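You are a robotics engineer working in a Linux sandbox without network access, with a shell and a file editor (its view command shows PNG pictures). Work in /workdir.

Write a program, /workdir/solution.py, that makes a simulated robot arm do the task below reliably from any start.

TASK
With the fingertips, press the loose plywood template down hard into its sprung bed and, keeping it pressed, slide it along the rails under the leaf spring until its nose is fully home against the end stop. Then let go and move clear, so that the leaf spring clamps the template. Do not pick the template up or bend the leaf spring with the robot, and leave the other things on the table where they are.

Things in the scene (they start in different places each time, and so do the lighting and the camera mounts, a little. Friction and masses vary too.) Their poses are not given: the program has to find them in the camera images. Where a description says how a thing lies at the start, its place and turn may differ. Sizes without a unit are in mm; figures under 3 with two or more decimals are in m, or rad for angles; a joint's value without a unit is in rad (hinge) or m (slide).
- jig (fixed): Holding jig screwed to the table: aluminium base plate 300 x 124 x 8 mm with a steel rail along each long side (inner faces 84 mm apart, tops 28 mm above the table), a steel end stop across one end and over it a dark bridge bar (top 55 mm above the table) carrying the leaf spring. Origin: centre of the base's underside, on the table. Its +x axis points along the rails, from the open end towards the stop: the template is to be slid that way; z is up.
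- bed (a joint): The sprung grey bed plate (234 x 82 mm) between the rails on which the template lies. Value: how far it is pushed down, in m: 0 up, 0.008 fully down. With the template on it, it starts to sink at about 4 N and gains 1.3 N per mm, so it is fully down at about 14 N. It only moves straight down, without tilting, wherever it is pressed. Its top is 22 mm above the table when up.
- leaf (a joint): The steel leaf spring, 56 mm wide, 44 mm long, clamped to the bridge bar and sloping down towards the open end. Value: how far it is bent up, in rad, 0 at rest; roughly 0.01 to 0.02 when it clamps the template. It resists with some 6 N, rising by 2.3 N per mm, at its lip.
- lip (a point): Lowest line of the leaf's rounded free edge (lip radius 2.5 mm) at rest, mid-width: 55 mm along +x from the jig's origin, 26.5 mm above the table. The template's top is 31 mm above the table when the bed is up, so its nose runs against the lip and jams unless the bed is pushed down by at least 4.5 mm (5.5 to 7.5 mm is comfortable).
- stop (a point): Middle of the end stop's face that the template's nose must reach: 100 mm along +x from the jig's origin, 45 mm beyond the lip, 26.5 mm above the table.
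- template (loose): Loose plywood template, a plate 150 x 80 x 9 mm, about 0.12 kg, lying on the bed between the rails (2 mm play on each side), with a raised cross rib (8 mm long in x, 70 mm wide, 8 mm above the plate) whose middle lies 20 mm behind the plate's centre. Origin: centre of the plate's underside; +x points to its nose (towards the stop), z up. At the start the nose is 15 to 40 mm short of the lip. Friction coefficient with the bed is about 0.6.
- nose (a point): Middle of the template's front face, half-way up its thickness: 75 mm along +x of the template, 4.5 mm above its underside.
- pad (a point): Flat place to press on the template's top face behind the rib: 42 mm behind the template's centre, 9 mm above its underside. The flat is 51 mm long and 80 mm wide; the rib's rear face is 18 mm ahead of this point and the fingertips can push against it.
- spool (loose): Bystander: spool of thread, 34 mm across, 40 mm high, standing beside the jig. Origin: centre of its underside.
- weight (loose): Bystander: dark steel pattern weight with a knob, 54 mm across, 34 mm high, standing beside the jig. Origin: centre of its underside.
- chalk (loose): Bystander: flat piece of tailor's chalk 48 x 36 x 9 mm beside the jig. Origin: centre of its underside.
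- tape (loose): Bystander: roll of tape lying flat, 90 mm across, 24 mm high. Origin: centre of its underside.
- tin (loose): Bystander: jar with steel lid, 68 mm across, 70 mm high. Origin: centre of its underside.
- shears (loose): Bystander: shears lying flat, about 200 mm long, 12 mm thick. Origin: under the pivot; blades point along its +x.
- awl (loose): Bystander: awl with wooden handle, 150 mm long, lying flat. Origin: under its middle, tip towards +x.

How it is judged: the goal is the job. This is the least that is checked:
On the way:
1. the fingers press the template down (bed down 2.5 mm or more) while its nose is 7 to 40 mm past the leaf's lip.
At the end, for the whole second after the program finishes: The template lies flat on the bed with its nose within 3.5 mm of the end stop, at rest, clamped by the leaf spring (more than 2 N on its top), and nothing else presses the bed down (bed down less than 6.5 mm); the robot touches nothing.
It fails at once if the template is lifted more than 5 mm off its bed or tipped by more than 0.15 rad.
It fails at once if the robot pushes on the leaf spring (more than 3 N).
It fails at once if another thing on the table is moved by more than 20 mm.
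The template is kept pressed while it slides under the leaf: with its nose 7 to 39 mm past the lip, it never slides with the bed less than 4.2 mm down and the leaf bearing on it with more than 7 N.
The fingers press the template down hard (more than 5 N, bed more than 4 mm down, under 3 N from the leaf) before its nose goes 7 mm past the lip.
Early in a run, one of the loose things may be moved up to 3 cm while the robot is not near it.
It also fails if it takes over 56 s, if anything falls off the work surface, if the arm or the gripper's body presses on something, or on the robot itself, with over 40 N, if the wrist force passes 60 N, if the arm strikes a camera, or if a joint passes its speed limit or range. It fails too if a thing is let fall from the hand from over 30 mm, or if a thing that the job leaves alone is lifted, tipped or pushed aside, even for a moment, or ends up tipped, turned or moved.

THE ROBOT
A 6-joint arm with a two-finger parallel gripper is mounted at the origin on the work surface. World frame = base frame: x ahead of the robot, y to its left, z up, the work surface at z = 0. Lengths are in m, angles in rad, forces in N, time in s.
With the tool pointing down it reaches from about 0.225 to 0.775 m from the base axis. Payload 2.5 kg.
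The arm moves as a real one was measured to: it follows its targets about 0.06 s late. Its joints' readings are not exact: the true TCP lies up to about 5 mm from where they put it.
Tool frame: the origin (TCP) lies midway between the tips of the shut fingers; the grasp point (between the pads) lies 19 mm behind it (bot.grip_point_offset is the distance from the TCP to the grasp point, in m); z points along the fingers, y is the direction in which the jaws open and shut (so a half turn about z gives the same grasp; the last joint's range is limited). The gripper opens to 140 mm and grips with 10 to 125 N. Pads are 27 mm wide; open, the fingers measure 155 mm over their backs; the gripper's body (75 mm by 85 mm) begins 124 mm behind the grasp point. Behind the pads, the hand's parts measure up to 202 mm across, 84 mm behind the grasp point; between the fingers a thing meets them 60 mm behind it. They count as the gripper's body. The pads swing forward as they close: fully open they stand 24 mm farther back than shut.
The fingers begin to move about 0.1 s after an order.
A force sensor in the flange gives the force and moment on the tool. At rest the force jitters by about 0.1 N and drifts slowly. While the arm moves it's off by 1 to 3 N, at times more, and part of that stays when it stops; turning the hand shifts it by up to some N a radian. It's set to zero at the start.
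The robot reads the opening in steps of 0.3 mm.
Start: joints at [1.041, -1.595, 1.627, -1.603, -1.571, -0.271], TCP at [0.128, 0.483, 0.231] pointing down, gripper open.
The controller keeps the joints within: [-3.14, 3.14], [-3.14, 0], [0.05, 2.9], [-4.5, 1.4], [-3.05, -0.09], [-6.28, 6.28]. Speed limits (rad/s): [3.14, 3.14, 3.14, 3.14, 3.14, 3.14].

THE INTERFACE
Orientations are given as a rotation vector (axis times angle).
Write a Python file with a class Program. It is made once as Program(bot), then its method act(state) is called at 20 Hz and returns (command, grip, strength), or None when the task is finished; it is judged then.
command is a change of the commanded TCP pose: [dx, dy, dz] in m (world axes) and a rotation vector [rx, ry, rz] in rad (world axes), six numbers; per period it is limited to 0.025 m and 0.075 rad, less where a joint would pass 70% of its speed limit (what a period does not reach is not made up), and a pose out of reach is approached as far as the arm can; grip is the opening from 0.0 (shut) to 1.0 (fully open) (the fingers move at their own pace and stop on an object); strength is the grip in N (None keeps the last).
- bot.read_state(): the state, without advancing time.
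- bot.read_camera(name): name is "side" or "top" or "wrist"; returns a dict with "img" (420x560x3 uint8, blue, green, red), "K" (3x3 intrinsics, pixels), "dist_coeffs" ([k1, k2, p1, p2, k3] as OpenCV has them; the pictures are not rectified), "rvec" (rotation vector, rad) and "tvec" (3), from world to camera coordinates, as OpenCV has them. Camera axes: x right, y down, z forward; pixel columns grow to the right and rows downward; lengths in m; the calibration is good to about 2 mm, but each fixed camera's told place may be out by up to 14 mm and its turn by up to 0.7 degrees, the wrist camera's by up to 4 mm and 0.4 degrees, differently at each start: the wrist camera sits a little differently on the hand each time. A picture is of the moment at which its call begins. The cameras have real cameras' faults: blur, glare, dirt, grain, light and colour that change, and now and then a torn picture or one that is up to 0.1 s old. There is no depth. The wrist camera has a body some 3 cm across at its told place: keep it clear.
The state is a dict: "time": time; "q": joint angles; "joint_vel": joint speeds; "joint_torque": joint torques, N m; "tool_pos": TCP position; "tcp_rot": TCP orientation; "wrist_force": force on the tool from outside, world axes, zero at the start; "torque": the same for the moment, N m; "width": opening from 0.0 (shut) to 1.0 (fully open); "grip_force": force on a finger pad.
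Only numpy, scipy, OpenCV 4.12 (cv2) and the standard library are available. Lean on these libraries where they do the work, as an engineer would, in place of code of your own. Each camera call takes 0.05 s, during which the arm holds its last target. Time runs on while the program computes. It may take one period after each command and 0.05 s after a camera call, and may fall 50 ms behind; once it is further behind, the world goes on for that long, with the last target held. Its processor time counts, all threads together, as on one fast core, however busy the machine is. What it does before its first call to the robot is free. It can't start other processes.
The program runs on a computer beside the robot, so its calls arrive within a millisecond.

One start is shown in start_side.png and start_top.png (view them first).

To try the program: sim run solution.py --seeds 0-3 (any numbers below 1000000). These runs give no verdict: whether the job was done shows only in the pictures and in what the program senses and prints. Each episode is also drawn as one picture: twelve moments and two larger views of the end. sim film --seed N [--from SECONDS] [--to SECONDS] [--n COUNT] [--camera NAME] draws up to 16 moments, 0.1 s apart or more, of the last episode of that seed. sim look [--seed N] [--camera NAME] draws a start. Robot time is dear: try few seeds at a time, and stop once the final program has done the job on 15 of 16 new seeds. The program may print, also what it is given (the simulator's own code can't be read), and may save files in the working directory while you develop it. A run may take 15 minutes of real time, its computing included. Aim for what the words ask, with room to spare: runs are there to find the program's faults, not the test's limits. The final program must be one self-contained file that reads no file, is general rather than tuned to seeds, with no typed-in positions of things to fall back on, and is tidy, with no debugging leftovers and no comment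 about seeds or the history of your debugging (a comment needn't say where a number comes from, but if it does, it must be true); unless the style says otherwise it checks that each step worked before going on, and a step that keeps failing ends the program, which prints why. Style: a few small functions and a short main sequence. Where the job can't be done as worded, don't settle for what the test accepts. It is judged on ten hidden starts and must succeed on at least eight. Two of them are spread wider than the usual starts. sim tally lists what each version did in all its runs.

View /workdir/start_side.png

View /workdir/start_top.png

```bash
cd /workdir; ls -la; sim --help; sim run --help; sim look --help; sim film --help; nproc; python3 -c "import cv2,scipy;print(cv2.__version__,scipy.__version__)"
```

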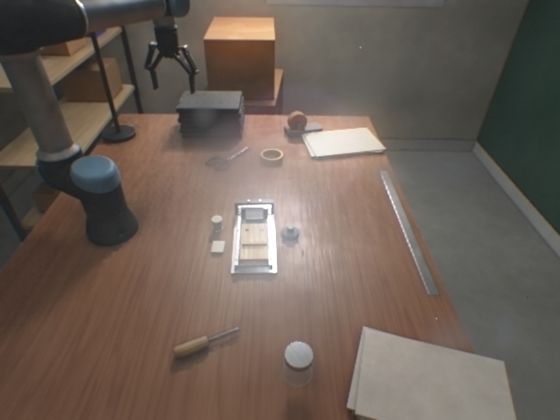

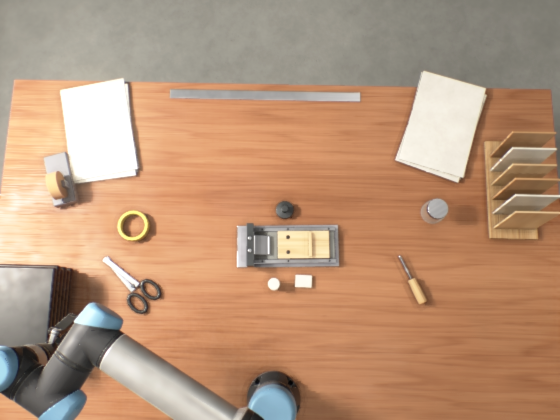

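```text
total 476
drwxr-xr-x  3 agent agent   4096 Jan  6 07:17 .
drwxr-xr-x 23 root  root    4096 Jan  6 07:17 ..
drwxr-xr-x  2 agent agent   4096 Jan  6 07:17 pics
-rw-r--r--  1 agent agent 237852 Jan  1  1970 start_side.png
-rw-r--r--  1 agent agent 232386 Jan  1  1970 start_top.png
usage: sim [-h] {run,look,film,tally} ...

positional arguments:
  {run,look,film,tally}

options:
  -h, --help            show this help message and exit
usage: sim run [-h] [--seeds SEEDS] [--film] program

positional arguments:
  program

options:
  -h, --help     show this help message and exit
  --seeds SEEDS
  --film
usage: sim look [-h] [--seed SEED] [--camera CAMERA]

options:
  -h, --help       show this help message and exit
  --seed SEED
  --camera CAMERA
usage: sim film [-h] [--seed SEED] [--from START] [--to STOP] [--n N]
                [--camera CAMERA]

options:
  -h, --help       show this help message and exit
  --seed SEED
  --from START
  --to STOP
  --n N
  --camera CAMERA
4
4.12.0 1.16.1
```

```bash
cd /workdir; for s in 1 2 3 4 5 6 7 8; do sim look --seed $s --camera top; done; sim look --seed 1 --camera wrist; ls pics; sim tally
```

```text
picture: /workdir/pics/look_1.png
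picture: /workdir/pics/look_2.png
picture: /workdir/pics/look_3.png
picture: /workdir/pics/look_4.png
picture: /workdir/pics/look_5.png
picture: /workdir/pics/look_6.png
picture: /workdir/pics/look_7.png
picture: /workdir/pics/look_8.png
picture: /workdir/pics/look_9.png
look_1.png
look_2.png
look_3.png
look_4.png
look_5.png
look_6.png
look_7.png
look_8.png
look_9.png
no runs yet
```

```bash
cd /workdir; python3 -c "
import cv2,numpy as np
I=[cv2.imread(f'pics/look_{i}.png') for i in range(1,10)]
print([i.shape for i in I])
cv2.imwrite('m.png',np.vstack([np.hstack(I[i:i+3]) for i in (0,3,6)]))"
```

View /workdir/m.png

```text
[(420, 560, 3), (420, 560, 3), (420, 560, 3), (420, 560, 3), (420, 560, 3), (420, 560, 3), (420, 560, 3), (420, 560, 3), (420, 560, 3)]
```

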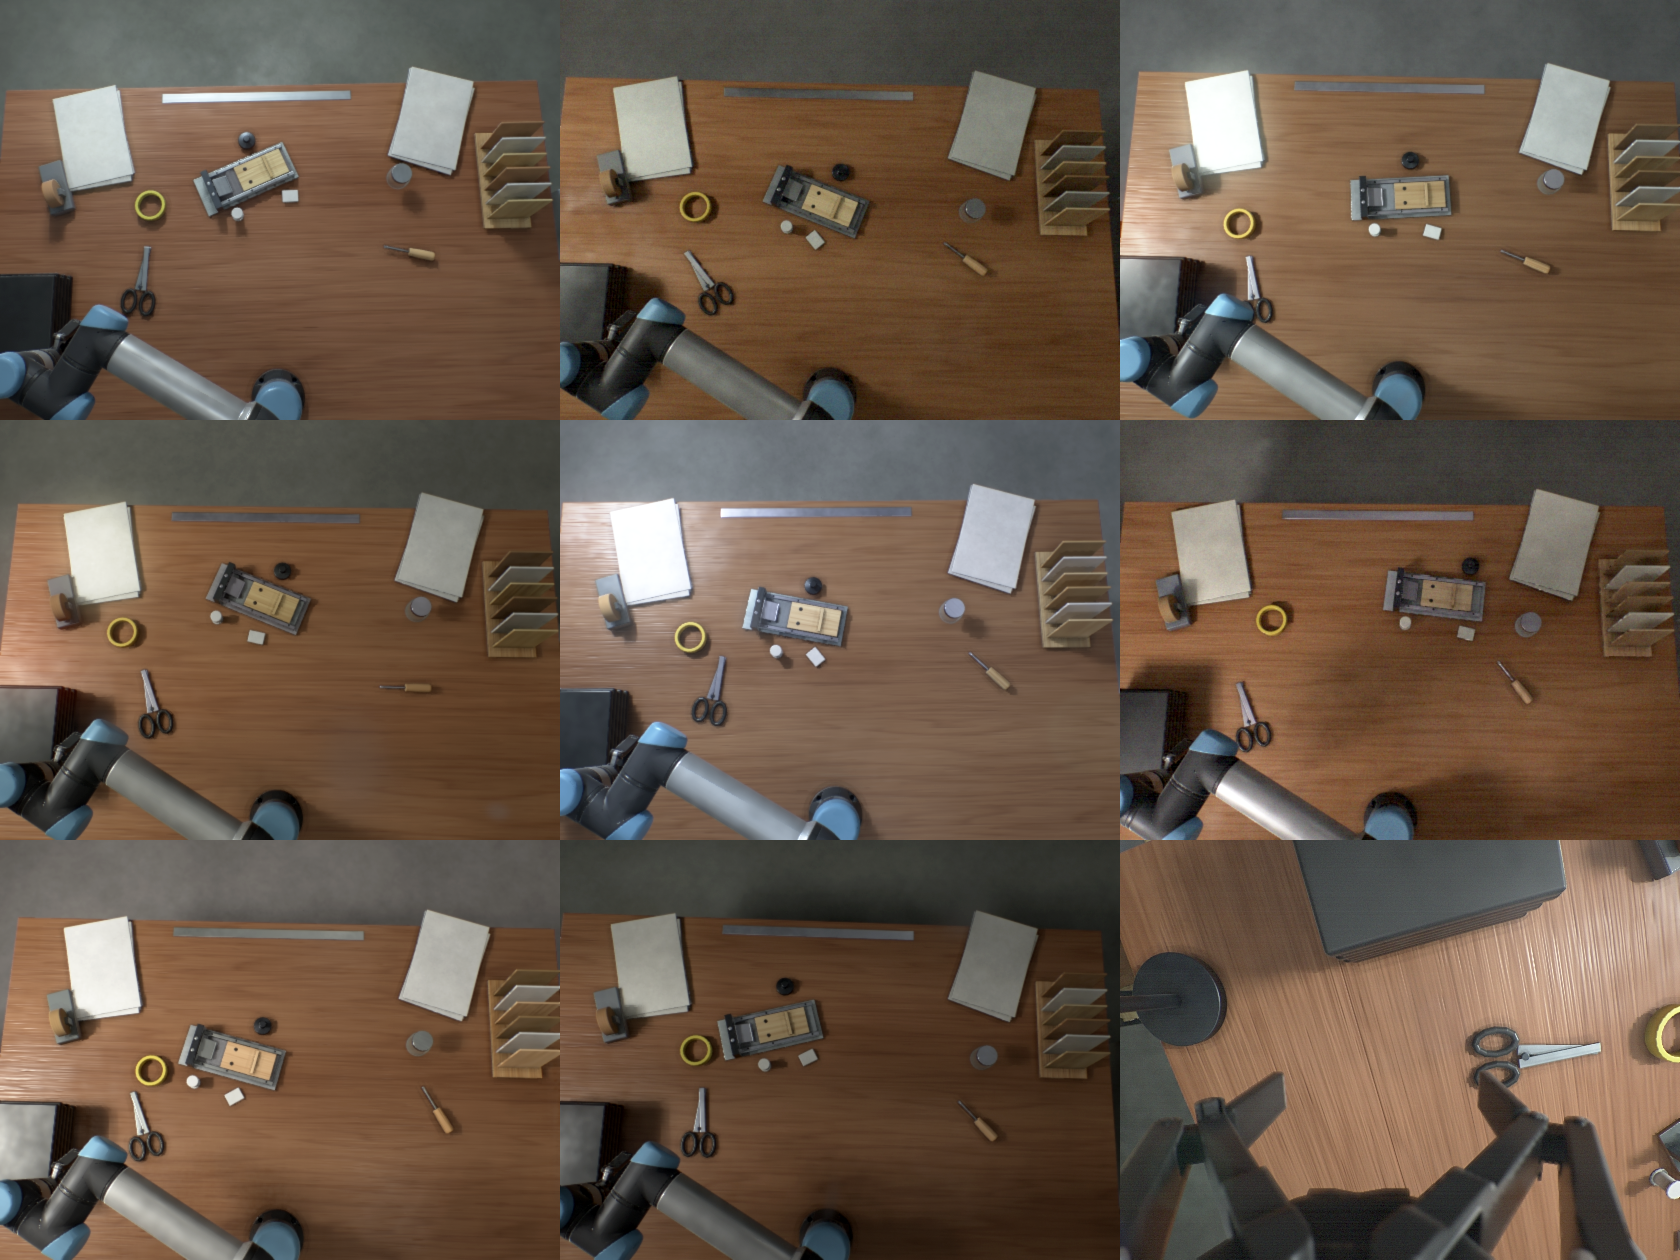

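```bash
cd /workdir; mkdir -p data; cat > grab.py <<'E'
import pickle, numpy as np, glob
class Program:
    def __init__(s,bot): s.bot=bot
    def act(s,st):
        d={n:s.bot.read_camera(n) for n in('top','side','wrist')}
        d['state']=st
        import time
        pickle.dump(d,open('/workdir/data/g_%d.pkl'%(time.time()*1000),'wb'))
        np.set_printoptions(precision=4,suppress=True)
        print(st)
        for n in('top','side','wrist'): print(n,{k:v for k,v in d[n].items() if k!='img'})
        return None
E
sim run grab.py --seeds 0-7 | head -80; ls data
```

```text
seed 0: ran (1.45 s)
  peaks (forces smoothed over 0.04 s; joint_speed as a share of its limit): {'wrist_N': 0.02, 'joint_speed': 0.0}
  printed:
    {'time': 0.0, 'q': array([ 1.0407, -1.5945,  1.6272, -1.6035, -1.5708, -0.2713]), 'joint_vel': array([ 0.002 , -0.0011, -0.0039, -0.0017, -0.0029, -0.0001]), 'joint_torque': array([  0.0386, -22.6019, -23.6901,  -2.6803,   0.0058,   0.019 ]), 'tool_pos': array([0.128 , 0.4834, 0.2312]), 'tcp_rot': array([ 2.4895,  1.9162, -0.    ]), 'wrist_force': array([0., 0., 0.]), 'torque': array([-0.0001, -0.0008,  0.0005]), 'grip_force': 0.0, 'width': 1.0001}
    top {'K': array([[534.5317,   0.    , 277.6217],
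           [  0.    , 534.38  , 211.7633],
           [  0.    ,   0.    ,   1.    ]]), 'dist_coeffs': array([0., 0., 0., 0., 0.]), 'rvec': array([ 2.1092, -2.1367,  0.2023]), 'tvec': array([-0.0099,  0.5269,  1.5013])}
    side {'K': array([[384.8017,   0.    , 279.5   ],
           [  0.    , 384.8017, 209.5   ],
           [  0.    ,   0.    ,   1.    ]]), 'dist_coeffs': array([-0.05,  0.06,  0.  ,  0.  ,  0.  ]), 'rvec': array([ 2.2252, -0.0503,  0.0268]), 'tvec': array([-0.5206,  0.0494,  1.1626])}
    wrist {'K': array([[292.0167,   0.    , 279.5   ],
           [  0.    , 296.1583, 209.5   ],
           [  0.    ,   0.    ,   1.    ]]), 'dist_coeffs': array([-0.0428, -0.001 ,  0.    ,  0.    ,  0.    ]), 'rvec': array([-2.904 ,  0.3789,  0.0424]), 'tvec': array([-0.0086,  0.4622,  0.5669])}
seed 1: ran (1.45 s)
  peaks (forces smoothed over 0.04 s; joint_speed as a share of its limit): {'wrist_N': 0.02, 'joint_speed': 0.0}
  printed:
    {'time': 0.0, 'q': array([ 1.0407, -1.5945,  1.6272, -1.6035, -1.5708, -0.2713]), 'joint_vel': array([-0.0005,  0.0007, -0.0033, -0.0003,  0.0042,  0.0032]), 'joint_torque': array([  0.0489, -22.6642, -23.6665,  -2.6733,   0.0583,   0.0443]), 'tool_pos': array([0.128 , 0.4834, 0.2312]), 'tcp_rot': array([2.4895, 1.9162, 0.    ]), 'wrist_force': array([0., 0., 0.]), 'torque': array([0.0092, 0.0062, 0.0035]), 'grip_force': 0.0, 'width': 1.0001}
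    top {'K': array([[534.5317,   0.    , 277.6217],
           [  0.    , 534.38  , 211.7633],
           [  0.    ,   0.    ,   1.    ]]), 'dist_coeffs': array([0., 0., 0., 0., 0.]), 'rvec': array([ 2.0928, -2.1364,  0.1974]), 'tvec': array([0.0224, 0.5122, 1.5175])}
    side {'K': array([[384.8017,   0.    , 279.5   ],
           [  0.    , 384.8017, 209.5   ],
           [  0.    ,   0.    ,   1.    ]]), 'dist_coeffs': array([-0.05,  0.06,  0.  ,  0.  ,  0.  ]), 'rvec': array([ 2.2407, -0.0928,  0.0103]), 'tvec': array([-0.5211,  0.0689,  1.1607])}
    wrist {'K': array([[292.0167,   0.    , 279.5   ],
           [  0.    , 296.1583, 209.5   ],
           [  0.    ,   0.    ,   1.    ]]), 'dist_coeffs': array([-0.0428, -0.001 ,  0.    ,  0.    ,  0.    ]), 'rvec': array([-2.904 ,  0.3789,  0.0424]), 'tvec': array([-0.0086,  0.4622,  0.5669])}
seed 2: ran (1.45 s)
  peaks (forces smoothed over 0.04 s; joint_speed as a share of its limit): {'wrist_N': 0.02, 'joint_speed': 0.0}
  printed:
    {'time': 0.0, 'q': array([ 1.0407, -1.5945,  1.6272, -1.6035, -1.5708, -0.2713]), 'joint_vel': array([-0.001 , -0.0016,  0.0022,  0.0012,  0.0024, -0.0028]), 'joint_torque': array([  0.0387, -22.7061, -23.6919,  -2.6813,   0.0101,  -0.0342]), 'tool_pos': array([0.128 , 0.4834, 0.2312]), 'tcp_rot': array([2.4895, 1.9162, 0.    ]), 'wrist_force': array([0., 0., 0.]), 'torque': array([-0.0001,  0.0013,  0.001 ]), 'grip_force': 0.0, 'width': 1.0001}
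    top {'K': array([[534.5317,   0.    , 277.6217],
           [  0.    , 534.38  , 211.7633],
           [  0.    ,   0.    ,   1.    ]]), 'dist_coeffs': array([0., 0., 0., 0., 0.]), 'rvec': array([ 2.1422, -2.1103,  0.2284]), 'tvec': array([-0.0201,  0.5348,  1.5274])}
    side {'K': array([[384.8017,   0.    , 279.5   ],
           [  0.    , 384.8017, 209.5   ],
           [  0.    ,   0.    ,   1.    ]]), 'dist_coeffs': array([-0.05,  0.06,  0.  ,  0.  ,  0.  ]), 'rvec': array([ 2.2624, -0.0597,  0.0498]), 'tvec': array([-0.5414,  0.0488,  1.1604])}
    wrist {'K': array([[292.0167,   0.    , 279.5   ],
           [  0.    , 296.1583, 209.5   ],
           [  0.    ,   0.    ,   1.    ]]), 'dist_coeffs': array([-0.0428, -0.001 ,  0.    ,  0.    ,  0.    ]), 'rvec': array([-2.904 ,  0.3789,  0.0424]), 'tvec': array([-0.0086,  0.4622,  0.5669])}
seed 3: ran (1.45 s)
  peaks (forces smoothed over 0.04 s; joint_speed as a share of its limit): {'wrist_N': 0.02, 'joint_speed': 0.0}
  printed:
    {'time': 0.0, 'q': array([ 1.0407, -1.5945,  1.6272, -1.6035, -1.5708, -0.2713]), 'joint_vel': array([-0.0016,  0.0019,  0.0003,  0.002 , -0.0005, -0.0019]), 'joint_torque': array([ -0.0011, -22.7766, -23.7026,  -2.6279,   0.0325,  -0.0068]), 'tool_pos': array([0.128 , 0.4834, 0.2312]), 'tcp_rot': array([-2.4895, -1.9162, -0.    ]), 'wrist_force': array([0., 0., 0.]), 'torque': array([-0.0073,  0.0011,  0.0055]), 'grip_force': 0.0, 'width': 1.0001}
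    top {'K': array([[534.5317,   0.    , 277.6217],
           [  0.    , 534.38  , 211.7633],
           [  0.    ,   0.    ,   1.    ]]), 'dist_coeffs': array([0., 0., 0., 0., 0.]), 'rvec': array([ 2.1578, -2.1076,  0.1806]), 'tvec': array([-0.0106,  0.5052,  1.5385])}
    side {'K': array([[384.8017,   0.    , 279.5   ],
           [  0.    , 384.8017, 209.5   ],
           [  0.    ,   0.    ,   1.    ]]), 'dist_coeffs': array([-0.05,  0.06,  0.  ,  0.  ,  0.  ]), 'rvec': array([ 2.243 , -0.0597,  0.0438]), 'tvec': array([-0.5164,  0.0512,  1.1342])}
    wrist {'K': array([[292.0167,   0.    , 279.5   ],
           [  0.    , 296.1583, 209.5   ],
           [  0.    ,   0.    ,   1.    ]]), 'dist_coeffs': array([-0.0428, -0.001 ,  0.    ,  0.    ,  0.    ]), 'rvec': array([-2.904 ,  0.3789,  0.0424]), 'tvec': array([-0.0086,  0.4622,  0.5669])}
seed 4: ran (1.45 s)
  peaks (forces smoothed over 0.04 s; joint_speed as a share of its limit): {'wrist_N': 0.02, 'joint_speed': 0.0}
  printed:
    {'time': 0.0, 'q': array([ 1.0407, -1.5945,  1.6272, -1.6035, -1.5708, -0.2713]), 'joint_vel': array([-0.0002,  0.0009, -0.0012, -0.0018, -0.0015,  0.0008]), 'joint_torque': array([  0.0304, -22.743 , -23.7029,  -2.6624,  -0.0325,  -0.026 ]), 'tool_pos': array([0.128 , 0.4834, 0.2312]), 'tcp_rot': array([2.4895, 1.9162, 0.    ]), 'wrist_force': array([0., 0., 0.]), 'torque': array([ 0.0013, -0.0024,  0.0113]), 'grip_force': 0.0, 'width': 1.0001}
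    top {'K': array([[534.5317,   0.    , 277.6217],
           [  0.    , 534.38  , 211.7633],
           [  0.    ,   0.    ,   1.    ]]), 'dist_coeffs': array([0., 0., 0., 0., 0.]), 'rvec': array([ 2.1195, -2.1079,  0.1958]), 'tvec': array([0.0015, 0.5157, 1.5168])}
    side {'K': array([[384.8017,   0.    , 279.5   ],
           [  0.    , 384.8017, 209.5   ],
           [  0.    ,   0.    ,   1.    ]]), 'dist_coeffs': array([-0.05,  0.06,  0.  ,  0.  ,  0.  ]), 'rvec': array([ 2.2358, -0.0032, -0.0025]), 'tvec': array([-0.4921,  0.0391,  1.2134])}
    wrist {'K': array([[292.0167,   0.    , 279.5   ],
           [  0.    , 296.1583, 209.5   ],
           [  0.    ,   0.    ,   1.    ]]), 'dist_coeffs': array([-0.0428, -0.001 ,  0.    ,  0.    ,  0.    ]), 'rvec': array([-2.904 ,  0.3789,  0.0424]), 'tvec': array([-0.0086,  0.4622,  0.567 ])}
seed 5: ran (1.45 s)
  peaks (forces smoothed over 0.04 s; joint_speed as a share of its limit): {'wrist_N': 0.02, 'joint_speed': 0.0}
  printed:
    {'time': 0.0, 'q': array([ 1.0407, -1.5945,  1.6272, -1.6035, -1.5708, -0.2713]), 'joint_vel': array([ 0.0012,  0.004 , -0.002 , -0.0034,  0.0013, -0.0001]), 'joint_torque': array([  0.0351, -22.8302, -23.7505,  -2.6405,  -0.0452,   0.0221]), 'tool_pos': array([0.128 , 0.4834, 0.2312]), 'tcp_rot': array([-2.4895, -1.9162, -0.    ]), 'wrist_force': array([0., 0., 0.]), 'torque': array([-0.0109, -0.0038, -0.0009]), 'grip_force': 0.0, 'width': 1.0001}
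    top {'K': array([[534.5317,   0.    , 277.6217],
           [  0.    , 534.38  , 211.7633],
           [  0.    ,   0.    ,   1.    ]]), 'dist_coeffs': array([0., 0., 0., 0., 0.]), 'rvec': array([ 2.1072, -2.1505,  0.2147]), 'tvec': array([-0.0034,  0.513 ,  1.5089])}
    side {'K': array([[384.8017,   0.    , 279.5   ],
           [  0.    , 384.8017, 209.5   ],
           [  0.    ,   0.    ,   1.    ]]), 'dist_coeffs': array([-0.05,  0.06,  0.  ,  0.  ,  0.  ]), 'rvec': array([ 2.2225, -0.0907,  0.0188]), 'tvec': array([-0.5061,  0.0923,  1.1669])}
    wrist {'K': array([[292.0167,   0.    , 279.5   ],
           [  0.    , 296.1583, 209.5   ],
           [  0.    ,   0.    ,   1.    ]]), 'dist_coeffs': array([-0.0428, -0.001 ,  0.    ,  0.    ,  0.    ]), 'rvec': array([-2.904 ,  0.3789,  0.0424]), 'tvec': array([-0.0086,  0.4622,  0.5669])}
seed 6: ran (1.45 s)
  peaks (forces smoothed over 0.04 s; joint_speed as a share of its limit): {'wrist_N': 0.02, 'joint_speed': 0.0}
g_1799219900573.pkl
g_1799219900616.pkl
g_1799219900641.pkl
g_1799219901211.pkl
g_1799219904130.pkl
g_1799219904215.pkl
g_1799219904326.pkl
g_1799219904916.pkl
```

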